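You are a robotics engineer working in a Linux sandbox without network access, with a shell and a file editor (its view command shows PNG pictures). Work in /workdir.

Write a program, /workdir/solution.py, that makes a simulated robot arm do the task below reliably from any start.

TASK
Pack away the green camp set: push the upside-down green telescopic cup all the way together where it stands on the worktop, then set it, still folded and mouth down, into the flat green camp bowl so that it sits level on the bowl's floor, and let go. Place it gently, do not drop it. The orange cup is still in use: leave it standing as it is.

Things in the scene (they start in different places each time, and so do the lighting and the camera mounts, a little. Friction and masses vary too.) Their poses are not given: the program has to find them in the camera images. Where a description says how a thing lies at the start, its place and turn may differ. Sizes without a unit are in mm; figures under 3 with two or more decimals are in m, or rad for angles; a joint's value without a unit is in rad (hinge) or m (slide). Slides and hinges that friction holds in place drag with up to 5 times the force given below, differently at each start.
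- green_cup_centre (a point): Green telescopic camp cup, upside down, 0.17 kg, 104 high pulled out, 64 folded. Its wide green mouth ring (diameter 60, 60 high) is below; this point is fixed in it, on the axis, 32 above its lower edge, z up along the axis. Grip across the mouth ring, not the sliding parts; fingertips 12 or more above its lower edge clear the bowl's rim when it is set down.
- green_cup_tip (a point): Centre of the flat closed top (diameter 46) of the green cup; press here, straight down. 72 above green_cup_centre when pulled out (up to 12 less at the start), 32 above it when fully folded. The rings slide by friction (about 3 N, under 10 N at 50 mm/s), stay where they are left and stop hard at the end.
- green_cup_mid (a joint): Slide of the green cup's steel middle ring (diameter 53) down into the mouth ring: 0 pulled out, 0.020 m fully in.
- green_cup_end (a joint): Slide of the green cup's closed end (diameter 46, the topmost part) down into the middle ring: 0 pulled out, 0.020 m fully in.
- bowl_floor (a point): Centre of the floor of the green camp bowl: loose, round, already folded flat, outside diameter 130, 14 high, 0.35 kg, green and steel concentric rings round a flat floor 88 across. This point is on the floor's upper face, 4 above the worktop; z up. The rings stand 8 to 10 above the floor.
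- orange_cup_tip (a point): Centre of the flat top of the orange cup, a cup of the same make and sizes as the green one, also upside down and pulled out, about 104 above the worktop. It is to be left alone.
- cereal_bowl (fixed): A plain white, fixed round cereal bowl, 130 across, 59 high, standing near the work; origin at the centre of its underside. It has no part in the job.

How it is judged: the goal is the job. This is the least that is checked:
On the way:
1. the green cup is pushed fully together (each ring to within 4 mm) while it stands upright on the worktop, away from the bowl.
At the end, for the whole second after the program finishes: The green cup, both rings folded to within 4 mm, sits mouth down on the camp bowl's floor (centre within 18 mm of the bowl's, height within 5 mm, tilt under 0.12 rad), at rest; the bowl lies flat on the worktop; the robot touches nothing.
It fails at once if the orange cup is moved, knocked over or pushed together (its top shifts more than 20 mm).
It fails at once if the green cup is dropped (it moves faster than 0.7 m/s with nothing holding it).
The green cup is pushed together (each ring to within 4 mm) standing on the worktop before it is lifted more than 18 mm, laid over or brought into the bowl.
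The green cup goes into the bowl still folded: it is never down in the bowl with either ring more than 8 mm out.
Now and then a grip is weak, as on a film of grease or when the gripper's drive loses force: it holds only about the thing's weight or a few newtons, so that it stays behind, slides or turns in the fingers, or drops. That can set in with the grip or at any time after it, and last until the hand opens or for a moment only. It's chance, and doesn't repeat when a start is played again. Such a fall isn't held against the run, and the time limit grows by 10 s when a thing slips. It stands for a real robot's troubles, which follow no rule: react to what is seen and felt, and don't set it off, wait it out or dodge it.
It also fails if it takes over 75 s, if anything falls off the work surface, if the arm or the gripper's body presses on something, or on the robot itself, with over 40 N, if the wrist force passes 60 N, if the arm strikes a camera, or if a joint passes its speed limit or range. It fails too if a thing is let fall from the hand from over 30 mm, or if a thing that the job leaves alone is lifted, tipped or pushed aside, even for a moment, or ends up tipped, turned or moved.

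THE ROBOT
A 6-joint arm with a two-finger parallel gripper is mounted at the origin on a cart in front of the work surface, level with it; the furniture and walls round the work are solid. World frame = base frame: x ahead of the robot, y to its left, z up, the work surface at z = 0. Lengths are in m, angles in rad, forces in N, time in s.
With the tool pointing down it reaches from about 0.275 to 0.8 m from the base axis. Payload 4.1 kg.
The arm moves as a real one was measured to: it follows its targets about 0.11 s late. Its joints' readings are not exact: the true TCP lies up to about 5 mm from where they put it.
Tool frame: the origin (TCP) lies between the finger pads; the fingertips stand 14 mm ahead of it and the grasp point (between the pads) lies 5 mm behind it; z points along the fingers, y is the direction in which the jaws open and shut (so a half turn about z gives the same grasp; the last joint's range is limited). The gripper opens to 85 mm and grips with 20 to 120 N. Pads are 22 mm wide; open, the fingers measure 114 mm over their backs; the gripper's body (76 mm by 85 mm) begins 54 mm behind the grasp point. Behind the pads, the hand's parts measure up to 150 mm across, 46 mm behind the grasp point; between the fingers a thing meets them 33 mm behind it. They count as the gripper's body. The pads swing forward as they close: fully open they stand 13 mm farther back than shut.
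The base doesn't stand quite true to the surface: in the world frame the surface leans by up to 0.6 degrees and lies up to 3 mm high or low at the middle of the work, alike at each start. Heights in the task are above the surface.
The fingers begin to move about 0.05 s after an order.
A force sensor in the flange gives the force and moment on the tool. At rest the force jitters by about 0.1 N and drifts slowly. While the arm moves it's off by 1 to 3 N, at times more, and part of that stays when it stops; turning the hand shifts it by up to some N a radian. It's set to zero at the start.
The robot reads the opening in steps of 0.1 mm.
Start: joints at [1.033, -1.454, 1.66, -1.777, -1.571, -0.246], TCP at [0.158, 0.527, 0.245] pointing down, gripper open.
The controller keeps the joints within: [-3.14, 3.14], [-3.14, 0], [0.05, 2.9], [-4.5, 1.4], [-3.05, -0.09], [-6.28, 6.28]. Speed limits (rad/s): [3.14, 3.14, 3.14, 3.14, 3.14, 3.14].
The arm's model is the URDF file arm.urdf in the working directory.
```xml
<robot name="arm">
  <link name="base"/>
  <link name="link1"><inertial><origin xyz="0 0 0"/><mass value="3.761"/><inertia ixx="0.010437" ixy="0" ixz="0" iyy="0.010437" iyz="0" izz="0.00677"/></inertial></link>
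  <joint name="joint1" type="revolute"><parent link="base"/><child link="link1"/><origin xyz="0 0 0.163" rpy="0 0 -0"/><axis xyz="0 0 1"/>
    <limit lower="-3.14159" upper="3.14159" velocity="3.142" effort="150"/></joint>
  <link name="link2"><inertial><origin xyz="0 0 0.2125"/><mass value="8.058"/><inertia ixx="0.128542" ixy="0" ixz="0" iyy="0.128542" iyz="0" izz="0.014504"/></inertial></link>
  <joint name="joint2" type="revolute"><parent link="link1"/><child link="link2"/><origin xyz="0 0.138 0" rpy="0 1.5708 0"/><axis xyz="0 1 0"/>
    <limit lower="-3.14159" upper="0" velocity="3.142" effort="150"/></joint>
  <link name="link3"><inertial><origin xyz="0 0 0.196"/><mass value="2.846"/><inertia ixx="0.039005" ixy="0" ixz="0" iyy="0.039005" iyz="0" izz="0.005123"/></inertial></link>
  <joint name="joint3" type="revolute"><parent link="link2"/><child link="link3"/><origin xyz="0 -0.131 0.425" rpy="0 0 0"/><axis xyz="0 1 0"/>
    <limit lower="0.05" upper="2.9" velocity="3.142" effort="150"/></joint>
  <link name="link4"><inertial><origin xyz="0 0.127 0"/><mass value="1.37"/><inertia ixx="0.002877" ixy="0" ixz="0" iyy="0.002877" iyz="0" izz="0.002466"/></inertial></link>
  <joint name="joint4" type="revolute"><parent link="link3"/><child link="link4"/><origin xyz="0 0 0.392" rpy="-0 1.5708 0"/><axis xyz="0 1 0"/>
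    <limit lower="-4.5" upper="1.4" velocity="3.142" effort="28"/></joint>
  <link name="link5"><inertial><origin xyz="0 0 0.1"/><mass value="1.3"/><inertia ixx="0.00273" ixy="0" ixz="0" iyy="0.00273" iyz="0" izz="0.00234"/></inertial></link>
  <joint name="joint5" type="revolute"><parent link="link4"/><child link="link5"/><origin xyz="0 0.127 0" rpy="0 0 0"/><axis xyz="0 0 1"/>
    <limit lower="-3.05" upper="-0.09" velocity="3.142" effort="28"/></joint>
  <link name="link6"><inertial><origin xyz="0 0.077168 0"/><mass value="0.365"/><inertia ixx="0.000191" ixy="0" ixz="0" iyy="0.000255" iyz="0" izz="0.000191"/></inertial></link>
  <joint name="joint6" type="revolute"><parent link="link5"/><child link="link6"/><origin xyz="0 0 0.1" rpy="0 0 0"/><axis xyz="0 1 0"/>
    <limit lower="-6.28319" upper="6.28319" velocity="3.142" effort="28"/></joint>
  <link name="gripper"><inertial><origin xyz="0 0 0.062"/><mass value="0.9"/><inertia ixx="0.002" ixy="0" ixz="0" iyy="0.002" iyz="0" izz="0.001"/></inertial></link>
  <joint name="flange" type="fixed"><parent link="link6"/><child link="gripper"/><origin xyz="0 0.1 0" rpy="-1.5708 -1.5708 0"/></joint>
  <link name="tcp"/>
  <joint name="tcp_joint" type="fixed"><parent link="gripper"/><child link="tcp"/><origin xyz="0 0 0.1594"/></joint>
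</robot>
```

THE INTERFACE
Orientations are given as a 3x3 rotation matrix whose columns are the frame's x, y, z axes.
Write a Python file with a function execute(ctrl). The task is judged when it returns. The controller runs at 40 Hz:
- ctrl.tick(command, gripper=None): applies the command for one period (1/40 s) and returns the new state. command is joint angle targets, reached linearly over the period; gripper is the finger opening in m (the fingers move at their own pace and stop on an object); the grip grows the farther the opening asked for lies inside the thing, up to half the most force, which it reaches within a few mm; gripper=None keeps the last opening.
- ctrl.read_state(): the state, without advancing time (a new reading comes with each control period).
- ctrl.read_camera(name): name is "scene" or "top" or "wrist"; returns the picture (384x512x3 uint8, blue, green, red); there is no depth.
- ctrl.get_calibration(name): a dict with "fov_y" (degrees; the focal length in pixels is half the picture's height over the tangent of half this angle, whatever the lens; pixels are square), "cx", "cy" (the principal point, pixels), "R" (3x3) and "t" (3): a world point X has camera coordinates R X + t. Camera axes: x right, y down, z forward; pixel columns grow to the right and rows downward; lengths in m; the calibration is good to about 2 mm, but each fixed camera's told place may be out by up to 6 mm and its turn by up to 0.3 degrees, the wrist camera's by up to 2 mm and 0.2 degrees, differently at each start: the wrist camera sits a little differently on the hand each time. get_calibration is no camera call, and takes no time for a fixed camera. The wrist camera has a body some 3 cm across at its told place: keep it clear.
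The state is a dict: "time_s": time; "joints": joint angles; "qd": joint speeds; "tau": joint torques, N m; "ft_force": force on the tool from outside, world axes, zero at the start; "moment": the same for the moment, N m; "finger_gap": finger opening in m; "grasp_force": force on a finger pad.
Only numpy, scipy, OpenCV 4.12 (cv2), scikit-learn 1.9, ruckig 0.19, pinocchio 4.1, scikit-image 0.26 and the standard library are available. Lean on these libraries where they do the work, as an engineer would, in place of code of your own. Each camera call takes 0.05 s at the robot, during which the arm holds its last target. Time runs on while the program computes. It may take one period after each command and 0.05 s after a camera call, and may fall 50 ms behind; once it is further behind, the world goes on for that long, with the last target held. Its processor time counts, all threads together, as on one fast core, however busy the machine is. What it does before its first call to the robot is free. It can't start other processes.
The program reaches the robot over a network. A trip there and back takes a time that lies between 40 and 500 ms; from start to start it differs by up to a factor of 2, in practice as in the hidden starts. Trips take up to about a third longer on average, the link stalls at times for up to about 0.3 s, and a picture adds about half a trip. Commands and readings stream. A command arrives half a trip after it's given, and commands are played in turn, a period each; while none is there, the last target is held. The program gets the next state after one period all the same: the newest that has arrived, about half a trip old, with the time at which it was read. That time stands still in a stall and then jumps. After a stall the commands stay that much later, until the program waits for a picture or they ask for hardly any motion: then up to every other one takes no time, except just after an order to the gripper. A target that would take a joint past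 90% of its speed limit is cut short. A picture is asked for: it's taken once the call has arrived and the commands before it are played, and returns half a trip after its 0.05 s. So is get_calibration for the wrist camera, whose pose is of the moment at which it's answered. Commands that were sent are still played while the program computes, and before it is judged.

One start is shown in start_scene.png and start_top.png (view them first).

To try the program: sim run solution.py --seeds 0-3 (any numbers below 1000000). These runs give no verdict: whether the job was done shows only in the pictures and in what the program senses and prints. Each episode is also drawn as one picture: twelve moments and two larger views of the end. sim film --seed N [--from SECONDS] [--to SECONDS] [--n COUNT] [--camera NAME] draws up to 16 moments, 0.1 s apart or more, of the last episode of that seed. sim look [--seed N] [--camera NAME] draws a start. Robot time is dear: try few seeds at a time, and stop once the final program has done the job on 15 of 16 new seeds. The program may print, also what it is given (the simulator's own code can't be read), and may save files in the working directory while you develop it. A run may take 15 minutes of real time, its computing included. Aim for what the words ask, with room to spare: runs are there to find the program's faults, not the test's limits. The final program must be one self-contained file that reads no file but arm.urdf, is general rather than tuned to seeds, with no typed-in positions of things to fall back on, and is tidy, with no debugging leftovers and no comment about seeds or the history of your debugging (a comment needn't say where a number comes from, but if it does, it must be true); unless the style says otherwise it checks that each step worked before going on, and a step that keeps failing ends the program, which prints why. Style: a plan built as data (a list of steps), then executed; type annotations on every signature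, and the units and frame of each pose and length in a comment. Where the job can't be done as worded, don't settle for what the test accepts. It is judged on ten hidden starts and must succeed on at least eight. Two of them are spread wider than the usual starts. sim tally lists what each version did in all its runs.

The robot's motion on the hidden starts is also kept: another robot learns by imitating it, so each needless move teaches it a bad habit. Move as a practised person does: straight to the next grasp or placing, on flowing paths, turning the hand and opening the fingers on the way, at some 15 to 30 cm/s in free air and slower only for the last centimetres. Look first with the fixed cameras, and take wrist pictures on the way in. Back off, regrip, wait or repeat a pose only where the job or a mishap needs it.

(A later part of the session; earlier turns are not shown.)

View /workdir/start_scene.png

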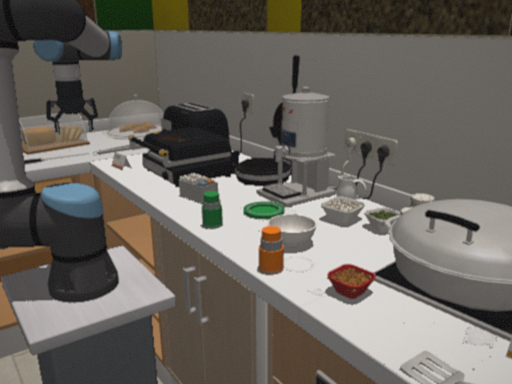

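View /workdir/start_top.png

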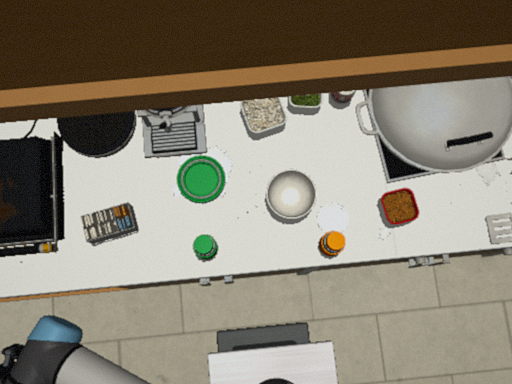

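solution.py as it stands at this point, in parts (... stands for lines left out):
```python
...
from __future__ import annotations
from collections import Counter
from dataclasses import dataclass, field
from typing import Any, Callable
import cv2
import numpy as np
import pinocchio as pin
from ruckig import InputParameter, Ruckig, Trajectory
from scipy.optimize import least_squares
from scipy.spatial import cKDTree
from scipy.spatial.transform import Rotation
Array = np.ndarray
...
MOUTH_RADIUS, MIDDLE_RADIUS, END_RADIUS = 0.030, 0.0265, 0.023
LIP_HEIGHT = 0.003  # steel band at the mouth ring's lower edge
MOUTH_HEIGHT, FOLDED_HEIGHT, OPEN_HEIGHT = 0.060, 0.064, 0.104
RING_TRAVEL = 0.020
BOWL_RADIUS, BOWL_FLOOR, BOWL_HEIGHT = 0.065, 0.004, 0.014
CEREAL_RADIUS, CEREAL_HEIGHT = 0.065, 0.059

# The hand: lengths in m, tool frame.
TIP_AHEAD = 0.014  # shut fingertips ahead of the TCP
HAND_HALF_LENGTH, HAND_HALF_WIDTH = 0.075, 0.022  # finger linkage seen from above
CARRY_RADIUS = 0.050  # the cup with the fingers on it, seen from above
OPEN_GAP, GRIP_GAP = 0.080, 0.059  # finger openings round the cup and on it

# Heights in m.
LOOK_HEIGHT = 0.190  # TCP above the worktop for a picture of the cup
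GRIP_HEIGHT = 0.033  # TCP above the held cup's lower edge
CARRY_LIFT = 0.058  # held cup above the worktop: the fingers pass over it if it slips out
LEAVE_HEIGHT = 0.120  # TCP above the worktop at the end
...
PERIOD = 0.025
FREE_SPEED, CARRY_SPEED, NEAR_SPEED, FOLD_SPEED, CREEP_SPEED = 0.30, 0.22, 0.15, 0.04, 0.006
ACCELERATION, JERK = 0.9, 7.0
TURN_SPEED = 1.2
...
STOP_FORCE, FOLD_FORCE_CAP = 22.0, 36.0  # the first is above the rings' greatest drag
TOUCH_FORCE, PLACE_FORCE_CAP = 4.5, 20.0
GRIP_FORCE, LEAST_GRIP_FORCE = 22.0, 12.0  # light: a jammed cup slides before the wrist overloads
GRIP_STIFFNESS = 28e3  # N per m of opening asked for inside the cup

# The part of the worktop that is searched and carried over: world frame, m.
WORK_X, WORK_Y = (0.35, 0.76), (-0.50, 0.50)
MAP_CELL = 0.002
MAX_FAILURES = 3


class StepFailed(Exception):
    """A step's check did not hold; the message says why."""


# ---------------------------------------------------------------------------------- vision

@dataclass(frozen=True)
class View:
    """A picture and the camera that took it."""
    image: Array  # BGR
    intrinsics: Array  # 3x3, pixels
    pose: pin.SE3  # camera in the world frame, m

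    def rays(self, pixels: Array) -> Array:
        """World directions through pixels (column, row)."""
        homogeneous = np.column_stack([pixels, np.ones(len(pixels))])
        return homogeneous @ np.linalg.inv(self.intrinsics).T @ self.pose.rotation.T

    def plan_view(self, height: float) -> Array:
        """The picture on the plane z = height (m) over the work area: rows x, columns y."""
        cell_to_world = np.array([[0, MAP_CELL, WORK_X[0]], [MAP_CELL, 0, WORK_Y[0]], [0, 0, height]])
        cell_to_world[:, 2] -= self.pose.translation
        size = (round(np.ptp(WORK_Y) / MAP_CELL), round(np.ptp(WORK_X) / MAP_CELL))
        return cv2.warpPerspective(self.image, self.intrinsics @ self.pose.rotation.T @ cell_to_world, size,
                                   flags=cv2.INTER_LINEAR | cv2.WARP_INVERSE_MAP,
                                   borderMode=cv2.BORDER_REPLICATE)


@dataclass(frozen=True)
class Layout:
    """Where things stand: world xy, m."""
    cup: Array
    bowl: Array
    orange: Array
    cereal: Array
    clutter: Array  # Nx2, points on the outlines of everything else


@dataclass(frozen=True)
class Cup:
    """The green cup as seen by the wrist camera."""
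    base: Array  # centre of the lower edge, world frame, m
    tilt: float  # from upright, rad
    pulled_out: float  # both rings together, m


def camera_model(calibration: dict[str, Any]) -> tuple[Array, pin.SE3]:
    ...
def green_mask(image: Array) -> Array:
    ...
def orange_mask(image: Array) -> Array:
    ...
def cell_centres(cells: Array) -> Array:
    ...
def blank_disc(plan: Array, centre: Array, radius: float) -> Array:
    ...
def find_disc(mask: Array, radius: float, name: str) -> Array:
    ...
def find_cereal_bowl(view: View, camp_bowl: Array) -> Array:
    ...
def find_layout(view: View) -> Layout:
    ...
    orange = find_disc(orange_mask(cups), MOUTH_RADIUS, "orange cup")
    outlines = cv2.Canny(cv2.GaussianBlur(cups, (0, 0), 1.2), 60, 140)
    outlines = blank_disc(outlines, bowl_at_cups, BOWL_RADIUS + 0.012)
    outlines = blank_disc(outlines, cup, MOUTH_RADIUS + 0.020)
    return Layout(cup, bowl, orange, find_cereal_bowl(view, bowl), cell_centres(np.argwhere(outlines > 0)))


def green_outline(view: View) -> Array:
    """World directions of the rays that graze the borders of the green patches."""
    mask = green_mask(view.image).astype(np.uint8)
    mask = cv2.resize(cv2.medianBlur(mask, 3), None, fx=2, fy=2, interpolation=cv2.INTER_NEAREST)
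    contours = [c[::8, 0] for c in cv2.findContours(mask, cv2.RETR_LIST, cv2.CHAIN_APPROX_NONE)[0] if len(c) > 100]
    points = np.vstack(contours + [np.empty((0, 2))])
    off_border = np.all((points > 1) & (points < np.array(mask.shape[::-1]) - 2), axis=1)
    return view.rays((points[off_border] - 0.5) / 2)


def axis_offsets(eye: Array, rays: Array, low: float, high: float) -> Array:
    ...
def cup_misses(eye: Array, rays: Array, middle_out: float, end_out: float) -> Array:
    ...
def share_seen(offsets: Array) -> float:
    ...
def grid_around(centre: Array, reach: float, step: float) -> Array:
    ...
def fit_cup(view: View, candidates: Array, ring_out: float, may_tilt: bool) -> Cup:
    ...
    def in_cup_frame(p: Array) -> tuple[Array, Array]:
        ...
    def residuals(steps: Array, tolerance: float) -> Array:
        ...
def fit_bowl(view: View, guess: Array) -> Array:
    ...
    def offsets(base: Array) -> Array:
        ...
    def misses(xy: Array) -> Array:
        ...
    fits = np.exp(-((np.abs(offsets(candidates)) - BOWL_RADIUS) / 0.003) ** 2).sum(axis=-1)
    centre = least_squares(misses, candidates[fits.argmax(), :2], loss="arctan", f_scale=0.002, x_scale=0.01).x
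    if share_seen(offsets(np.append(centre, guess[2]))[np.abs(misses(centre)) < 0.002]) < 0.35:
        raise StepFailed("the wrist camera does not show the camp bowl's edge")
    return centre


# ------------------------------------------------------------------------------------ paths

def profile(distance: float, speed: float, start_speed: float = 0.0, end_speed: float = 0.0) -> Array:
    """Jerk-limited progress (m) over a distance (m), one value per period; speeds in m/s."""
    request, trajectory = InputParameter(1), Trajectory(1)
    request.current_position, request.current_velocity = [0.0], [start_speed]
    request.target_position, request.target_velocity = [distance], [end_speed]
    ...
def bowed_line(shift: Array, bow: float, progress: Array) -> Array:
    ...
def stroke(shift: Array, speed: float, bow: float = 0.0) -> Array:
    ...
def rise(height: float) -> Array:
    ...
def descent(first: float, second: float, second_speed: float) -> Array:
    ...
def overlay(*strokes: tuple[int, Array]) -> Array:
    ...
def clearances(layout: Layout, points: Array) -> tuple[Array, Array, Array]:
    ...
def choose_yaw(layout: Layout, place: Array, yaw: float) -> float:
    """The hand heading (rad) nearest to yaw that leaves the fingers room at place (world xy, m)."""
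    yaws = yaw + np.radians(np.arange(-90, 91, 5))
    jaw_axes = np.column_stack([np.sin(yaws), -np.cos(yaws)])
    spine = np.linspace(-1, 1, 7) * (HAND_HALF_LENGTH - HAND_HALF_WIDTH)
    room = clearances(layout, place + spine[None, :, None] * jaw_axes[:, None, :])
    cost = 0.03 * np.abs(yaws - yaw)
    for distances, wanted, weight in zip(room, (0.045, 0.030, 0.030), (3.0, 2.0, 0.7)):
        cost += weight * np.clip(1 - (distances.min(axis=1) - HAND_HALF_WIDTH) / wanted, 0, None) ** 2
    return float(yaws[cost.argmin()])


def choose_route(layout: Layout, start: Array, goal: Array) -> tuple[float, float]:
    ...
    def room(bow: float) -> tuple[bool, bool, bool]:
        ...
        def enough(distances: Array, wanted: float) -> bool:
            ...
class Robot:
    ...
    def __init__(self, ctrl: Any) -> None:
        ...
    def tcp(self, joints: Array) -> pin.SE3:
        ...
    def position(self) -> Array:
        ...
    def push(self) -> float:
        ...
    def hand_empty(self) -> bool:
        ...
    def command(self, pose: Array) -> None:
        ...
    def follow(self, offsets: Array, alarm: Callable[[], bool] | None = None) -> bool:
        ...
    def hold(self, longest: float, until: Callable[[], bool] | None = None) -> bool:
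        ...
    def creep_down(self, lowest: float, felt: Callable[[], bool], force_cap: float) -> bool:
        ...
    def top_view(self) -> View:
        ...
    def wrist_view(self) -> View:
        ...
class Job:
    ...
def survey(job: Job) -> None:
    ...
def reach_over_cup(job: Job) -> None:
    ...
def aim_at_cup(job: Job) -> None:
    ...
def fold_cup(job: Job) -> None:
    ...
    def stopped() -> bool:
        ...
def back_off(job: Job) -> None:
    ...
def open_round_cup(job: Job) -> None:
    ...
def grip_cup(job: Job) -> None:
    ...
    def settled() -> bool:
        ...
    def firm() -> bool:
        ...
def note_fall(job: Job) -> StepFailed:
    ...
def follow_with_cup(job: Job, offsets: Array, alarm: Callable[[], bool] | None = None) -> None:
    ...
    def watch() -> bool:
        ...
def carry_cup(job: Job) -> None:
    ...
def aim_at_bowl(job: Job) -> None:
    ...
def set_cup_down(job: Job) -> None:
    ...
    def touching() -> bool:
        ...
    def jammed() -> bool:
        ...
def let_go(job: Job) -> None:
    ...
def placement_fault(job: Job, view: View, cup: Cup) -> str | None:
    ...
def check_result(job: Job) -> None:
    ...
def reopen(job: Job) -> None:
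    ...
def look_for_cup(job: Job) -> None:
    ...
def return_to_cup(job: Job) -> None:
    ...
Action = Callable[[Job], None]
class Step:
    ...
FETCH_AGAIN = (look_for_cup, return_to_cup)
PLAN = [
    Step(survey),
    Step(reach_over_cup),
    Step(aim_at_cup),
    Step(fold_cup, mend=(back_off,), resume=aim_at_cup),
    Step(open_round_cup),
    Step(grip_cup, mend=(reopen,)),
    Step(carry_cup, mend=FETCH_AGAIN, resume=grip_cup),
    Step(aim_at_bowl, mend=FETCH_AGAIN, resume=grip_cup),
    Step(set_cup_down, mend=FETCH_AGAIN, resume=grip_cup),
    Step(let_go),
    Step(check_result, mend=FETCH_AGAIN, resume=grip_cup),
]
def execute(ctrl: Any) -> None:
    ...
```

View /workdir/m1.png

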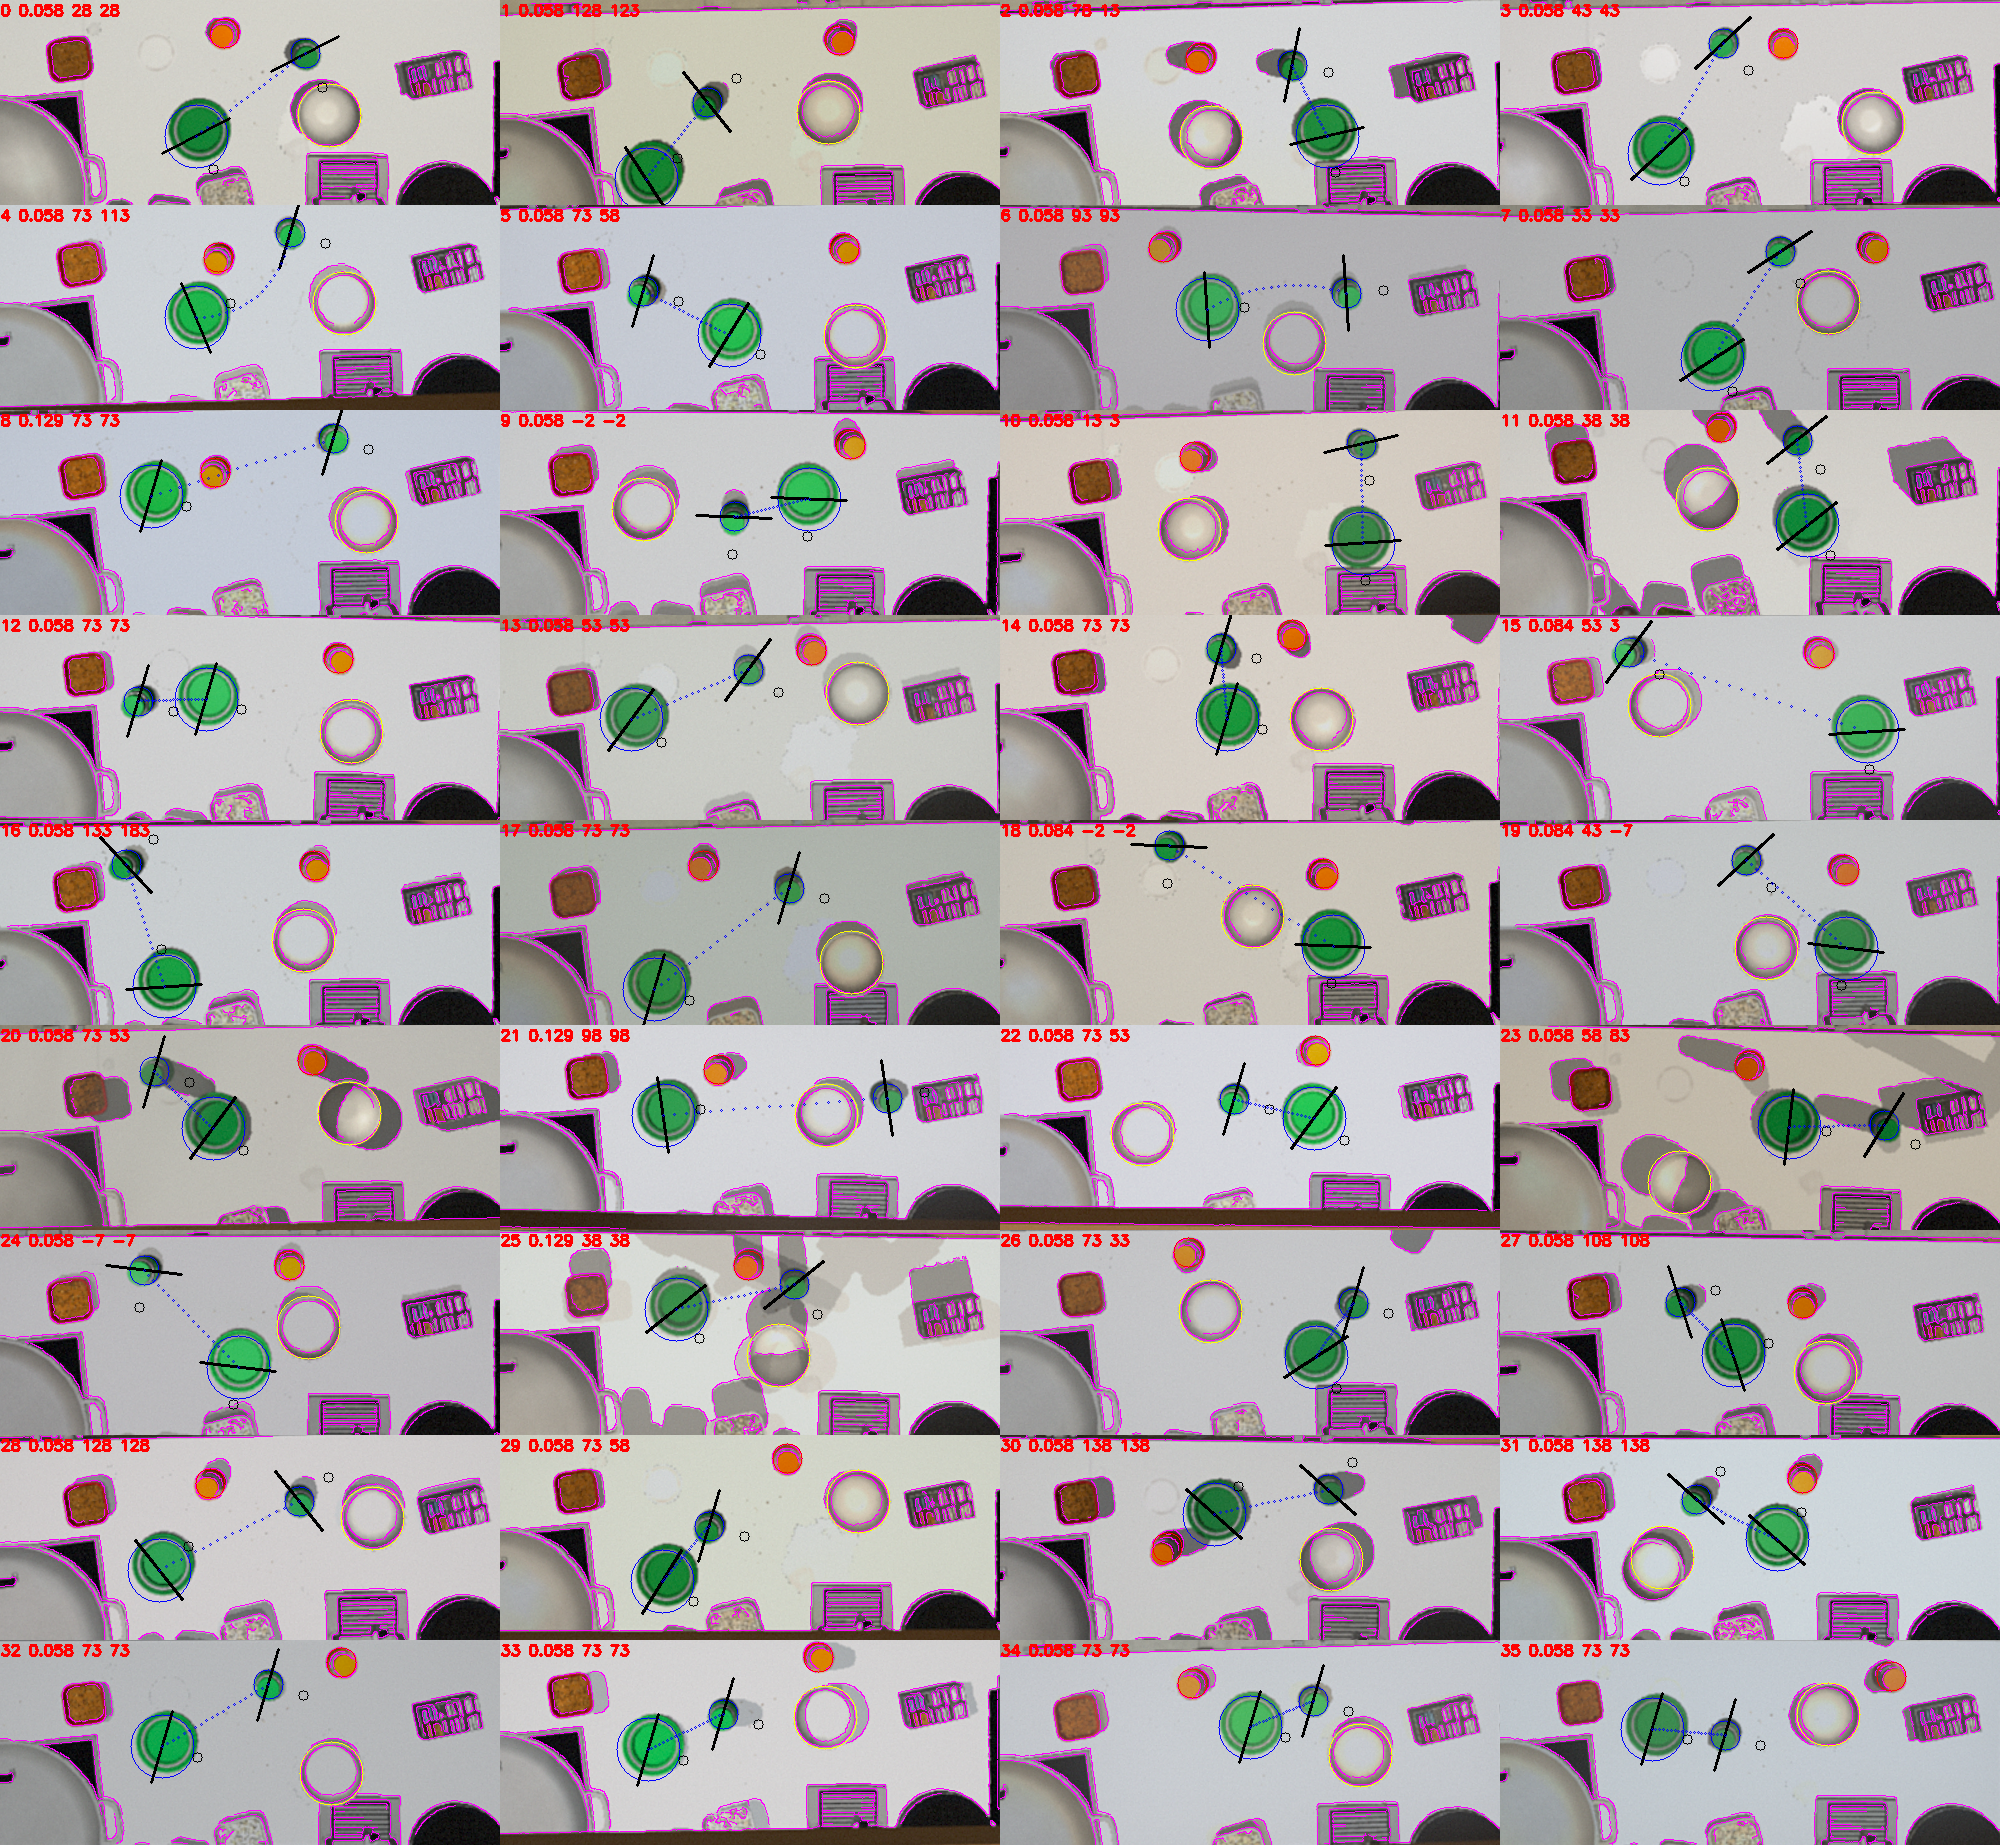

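```bash
cd /workdir; cat > dev/t2.py <<'E'
import sys,pickle,time;sys.path.insert(0,'.')
from solution import *
log,pics=pickle.load(open('dev/ex.pkl','rb'))
out=[]
for tag,n,im,c,s,i in pics:
    if tag not in('look','hover','end'):continue
    v=View(im,*camera_model(c))
    r=green_outline(v);r=r[0] if isinstance(r,tuple) else r
    p=r@v.pose.rotation@v.intrinsics.T;p=p[:,:2]/p[:,2:]
    k=5 if tag!='hover' else 3
    big=cv2.resize((255*(im/255.)**.6).astype(np.uint8),None,fx=k,fy=k,interpolation=cv2.INTER_NEAREST)
    for q in p:cv2.circle(big,tuple(int(x) for x in (q+.5)*k),1,(255,0,255),-1)
    cx,cy={'look':(268,185),'hover':(280,260),'end':(272,205)}[tag]
    out.append(big[cy*k-350:cy*k+350,cx*k-330:cx*k+330])
cv2.imwrite('m1.png',np.hstack(out))
E
python dev/t2.py
```

View /workdir/m1.png

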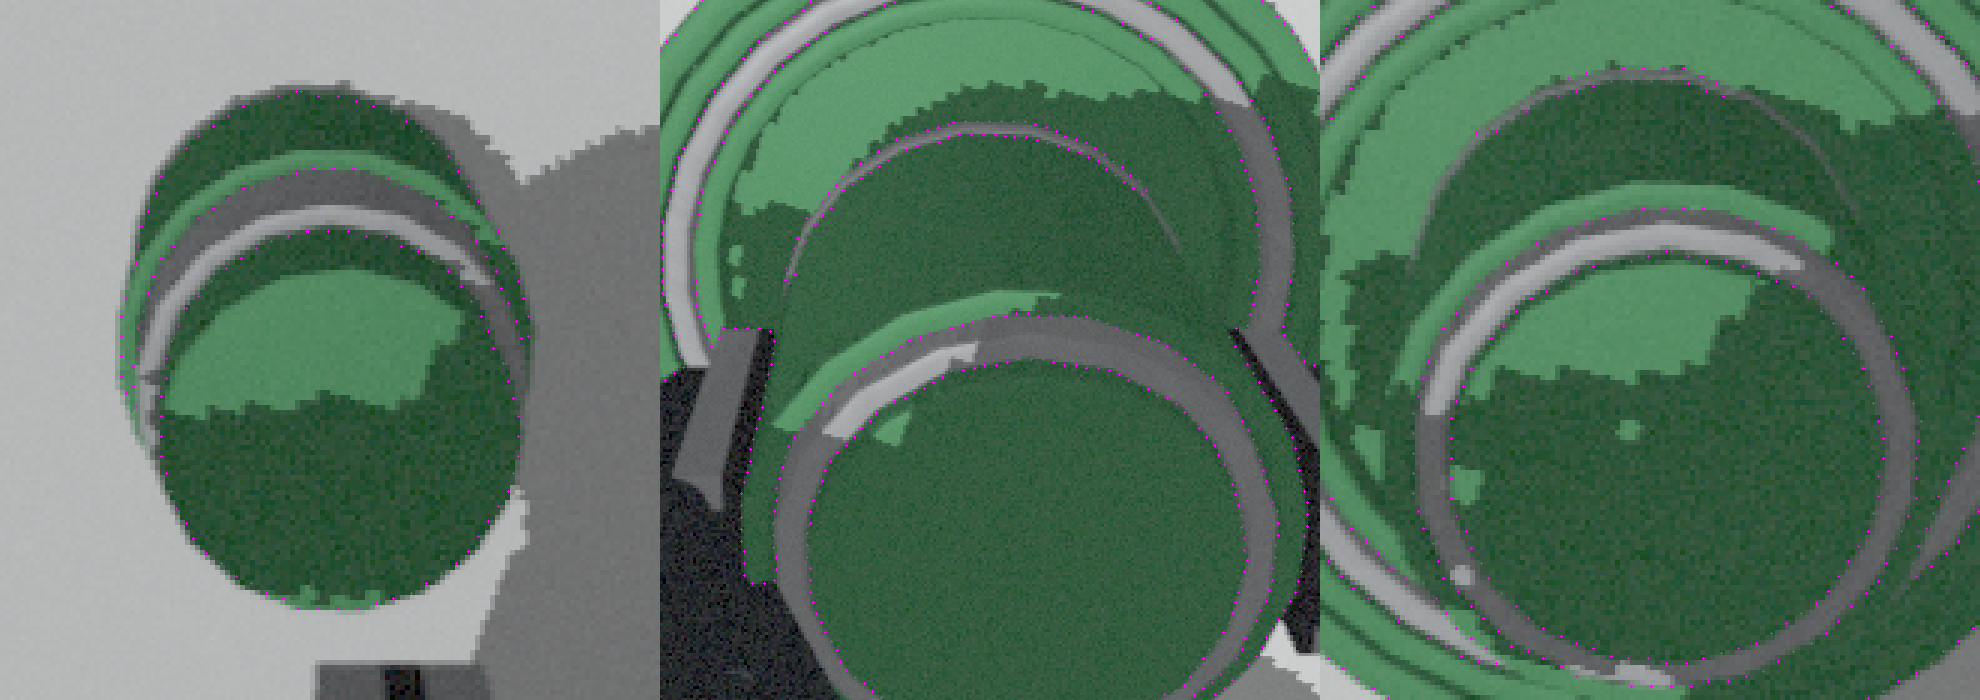

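```bash
cd /workdir; python - <<'E'
s=open('solution.py').read()
a=s.index('def green_outline');b=s.index('# ------------------------------------------------------------------------------------ paths')
s=s[:a]+'''def green_outline(view: View) -> Outline:
    """The borders of the green patches in a picture."""
    mask = cv2.medianBlur(green_mask(view.image).astype(np.uint8), 3)
    contours = [c[::3, 0] for c in cv2.findContours(mask, cv2.RETR_LIST, cv2.CHAIN_APPROX_NONE)[0] if len(c) > 50]
    pixels = np.vstack(contours + [np.empty((0, 2), int)])
    pixels = pixels[np.all((pixels > 0) & (pixels < np.array(mask.shape[::-1]) - 1), axis=1)]
    if len(pixels) < 30:
        raise StepFailed("the wrist camera shows nothing green")
    smooth = cv2.GaussianBlur(mask.astype(np.float32), (0, 0), 1.2)
    normals = -np.column_stack([cv2.Sobel(smooth, -1, dx, 1 - dx)[pixels[:, 1], pixels[:, 0]] for dx in (1, 0)])
    normals /= np.linalg.norm(normals, axis=1, keepdims=True) + 1e-9
    rays = view.rays(pixels + MASK_INSET * normals)
    outward = slopes(view.rays(pixels + (MASK_INSET + 1) * normals)) - slopes(rays)
    return Outline(rays, np.exp(1j * np.angle(outward)))


def slopes(rays: Array) -> Array:
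    """Sideways run (x + iy) of downward rays per unit of drop."""
    return (rays[:, 0] + 1j * rays[:, 1]) / -rays[:, 2]


def axis_offsets(eye: Array, rays: Array, low: float, high: float) -> Array:
    """Each ray's nearest approach (x + iy, m) to the z axis between two heights (m).

    eye (..., 3) is the camera's place (m) and rays (N, 3) its directions, in the thing's own frame.
    """
    slope = slopes(rays)
    foot, above = (eye[..., 0] + 1j * eye[..., 1])[..., None], eye[..., 2, None]
    drop = np.clip(-(foot * slope.conj()).real / (np.abs(slope) ** 2 + 1e-12), above - high, above - low)
    return foot + slope * drop


def edge_misses(offsets: Array, outward: Array, radius: float, green_inside: bool) -> Array:
    """By how much (m) outline points miss a round part's edge; far if the green is on the wrong side."""
    distances = np.abs(offsets)
    facing = (offsets * outward.conj()).real * (1 if green_inside else -1) > 0.5 * distances
    return np.where(facing, np.abs(distances - FACET_SCALE * radius), 0.02)


def cup_misses(eye: Array, outline: Outline, middle_out: float, end_out: float) -> Array:
    """Misses (m) of the mouth ring, middle ring and end, slid out this far (m); all in the cup's frame."""
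    middle_top = (MOUTH_HEIGHT + FOLDED_HEIGHT) / 2 + middle_out
    parts = ((MOUTH_RADIUS, LIP_HEIGHT, MOUTH_HEIGHT, True), (MIDDLE_RADIUS, MOUTH_HEIGHT, middle_top, False),
             (END_RADIUS, middle_top, FOLDED_HEIGHT + middle_out + end_out, True))
    return np.array([edge_misses(axis_offsets(eye, outline.rays, low, high), outline.outward, radius, green)
                     for radius, low, high, green in parts])


def share_seen(outward: Array) -> float:
    """The share of a full turn that outline points facing these ways (x + iy) cover."""
    return len(np.unique(np.floor(np.angle(outward) / (2 * np.pi) * 12))) / 12


def grid_around(centre: Array, reach: float, step: float) -> Array:
    """Points on a level square grid round centre (world frame; all m)."""
    line = np.arange(-reach, reach + step / 2, step)
    return centre + np.stack(np.meshgrid(line, line, [0.0]), axis=-1).reshape(-1, 3)


def fit_cup(view: View, candidates: Array, ring_out: float, may_tilt: bool) -> Cup:
    """Fit the cup to the green outlines, from the best of the candidate bases (world frame, m).

    ring_out (m) is how far each ring is expected to stand out.
    """
    eye, outline = view.pose.translation, green_outline(view)
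    sample = outline.part(slice(None, None, 1 + len(outline.rays) // 200))
    fits = np.exp(-(cup_misses(eye - candidates, sample, ring_out, ring_out) / 0.0025) ** 2).sum(axis=-1)
    guess = candidates[((1, 1, 2) @ fits).argmax()]
    outline = outline.part(cup_misses(eye - guess, outline, ring_out, ring_out).min(axis=0) < 0.010)

    # Unknowns: base xyz (world frame, m), the two rings' travel (m), tilt about x and y (rad).
    start = np.array([*guess, ring_out, ring_out, 0.0, 0.0])
    spread = np.array([0.02, 0.02, 0.008, 0.004, 0.004] + 2 * [0.1 if may_tilt else 0.002])

    def misses(p: Array) -> Array:
        turn = Rotation.from_rotvec([p[5], p[6], 0.0]).as_matrix()
        return cup_misses((eye - p[:3]) @ turn, Outline(outline.rays @ turn, outline.outward), p[3], p[4])

    def residuals(steps: Array, tolerance: float) -> Array:
        return np.append(np.sqrt(np.log1p((misses(start + steps * spread).min(axis=0) / tolerance) ** 2)), steps)

    steps = np.zeros(len(start))
    for tolerance in (0.002, 0.0007):
        steps = least_squares(residuals, steps, args=(tolerance,), max_nfev=20, ftol=1e-4).x
    p = start + steps * spread
    on_part = misses(p) < 0.001
    if share_seen(outline.outward[on_part[2]]) < 0.65 or share_seen(outline.outward[on_part[1]]) < 0.25:
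        raise StepFailed("the wrist camera shows no standing green cup")
    return Cup(p[:3], float(np.hypot(p[5], p[6])), float(p[3] + p[4]))


def fit_bowl(view: View, guess: Array) -> Array:
    """Centre of the camp bowl (world xy, m) from its outer edge; guess is its underside (world, m)."""
    eye, outline = view.pose.translation, green_outline(view)

    def misses(base: Array) -> Array:
        offsets = axis_offsets(eye - base, outline.rays, BOWL_FLOOR, BOWL_HEIGHT - BOWL_FLOOR)
        return edge_misses(offsets, outline.outward, BOWL_RADIUS, True)

    candidates = grid_around(guess, 0.028, 0.004)
    best = candidates[np.exp(-(misses(candidates) / 0.003) ** 2).sum(axis=-1).argmax()]
    centre = least_squares(lambda xy: misses(np.append(xy, guess[2])), best[:2],
                           loss="cauchy", f_scale=0.001, x_scale=0.01).x
    if share_seen(outline.outward[misses(np.append(centre, guess[2])) < 0.002]) < 0.33:
        raise StepFailed("the wrist camera does not show the camp bowl's edge")
    return centre


'''+s[b:]
s=s.replace('''@dataclass(frozen=True)
class Layout:''','''@dataclass(frozen=True)
class Outline:
    """Points on the borders of the green patches in a picture."""
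    rays: Array  # Nx3, their directions from the camera
    outward: Array  # N, level unit directions (x + iy) from green to not green

    def part(self, chosen: Array | slice) -> Outline:
        """Some of the points."""
        return Outline(self.rays[chosen], self.outward[chosen])


@dataclass(frozen=True)
class Layout:''')
s=s.replace('''MAP_CELL = 0.002
MAX_FAILURES = 3
''','''BACK_X = 0.68  # tall kitchen things stand behind this

MAP_CELL = 0.002  # m, cell of the plan views
MASK_INSET = 0.8  # pixels by which the green mask's border lies inside the true edge
FACET_SCALE = 0.99  # the round parts are faceted: mean radius over nominal radius
MAX_FAILURES = 3
''')
s=s.replace('''    cost = 0.03 * np.abs(yaws - yaw)
    for distances, wanted, weight in zip(room, (0.045, 0.030, 0.030), (3.0, 2.0, 0.7)):''','''    cost = 0.03 * np.abs(yaws - yaw) + 10 * np.clip(place[0] + CAMERA_REACH * np.cos(yaws) - BACK_X, 0, None)
    for distances, wanted, weight in zip(room, (0.040, 0.020, 0.015), (3.0, 2.0, 0.4)):''')
s=s.replace('''CARRY_RADIUS =''','''CAMERA_REACH = 0.090  # far side of the wrist camera along x
CARRY_RADIUS =''',1)
open('solution.py','w').write(s)
E
OMP_NUM_THREADS=1 OPENBLAS_NUM_THREADS=1 python dev/t1.py
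```

```text
   t 0.0
   t 0.0
   t 0.0
look Cup(base=array([ 0.4588,  0.11  , -0.0027]), tilt=0.0007373510018627838, pulled_out=0.03528295042319779)
   t 0.018
near Cup(base=array([ 0.4587,  0.1098, -0.0029]), tilt=0.0008429064884243251, pulled_out=0.03481567860414877)
   t 0.014
pressed Cup(base=array([ 0.4583,  0.1096, -0.0022]), tilt=0.006236889890233342, pulled_out=-0.00113787927011389)
   t 0.015
open Cup(base=array([ 0.4585,  0.1097, -0.0018]), tilt=0.007160925584059717, pulled_out=-0.0007587695545830146)
   t 0.014
around Cup(base=array([ 0.4582,  0.1095, -0.0019]), tilt=0.009470823706178584, pulled_out=-0.000839162579595478)
   t 0.018
grip Cup(base=array([ 0.4588,  0.1089, -0.0014]), tilt=0.010470481186752593, pulled_out=-0.001151920118997325)
   t 0.016
lift [0.4584 0.1097 0.0296] Cup(base=array([0.4585, 0.1089, 0.0281]), tilt=0.010896556246824545, pulled_out=-0.0011976309790144996)
   t 0.013
hover [ 0.6219 -0.1072  0.0295] Cup(base=array([ 0.6218, -0.1078,  0.0279]), tilt=0.013082147269007813, pulled_out=-0.001085532687176548)
[ 0.6211 -0.1089]
   t 0.025
down [ 0.6228 -0.1075  0.0051] Cup(base=array([ 0.6225, -0.1083,  0.0036]), tilt=0.013870936078442725, pulled_out=-0.0011373594348587472)
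[ 0.621  -0.1087]
   t 0.025
end Cup(base=array([ 0.6231, -0.1079,  0.0047]), tilt=0.006092015846356773, pulled_out=-0.0019082490579723072)
[ 0.6205 -0.1089]
   t 0.068
0.026216559999999944
```

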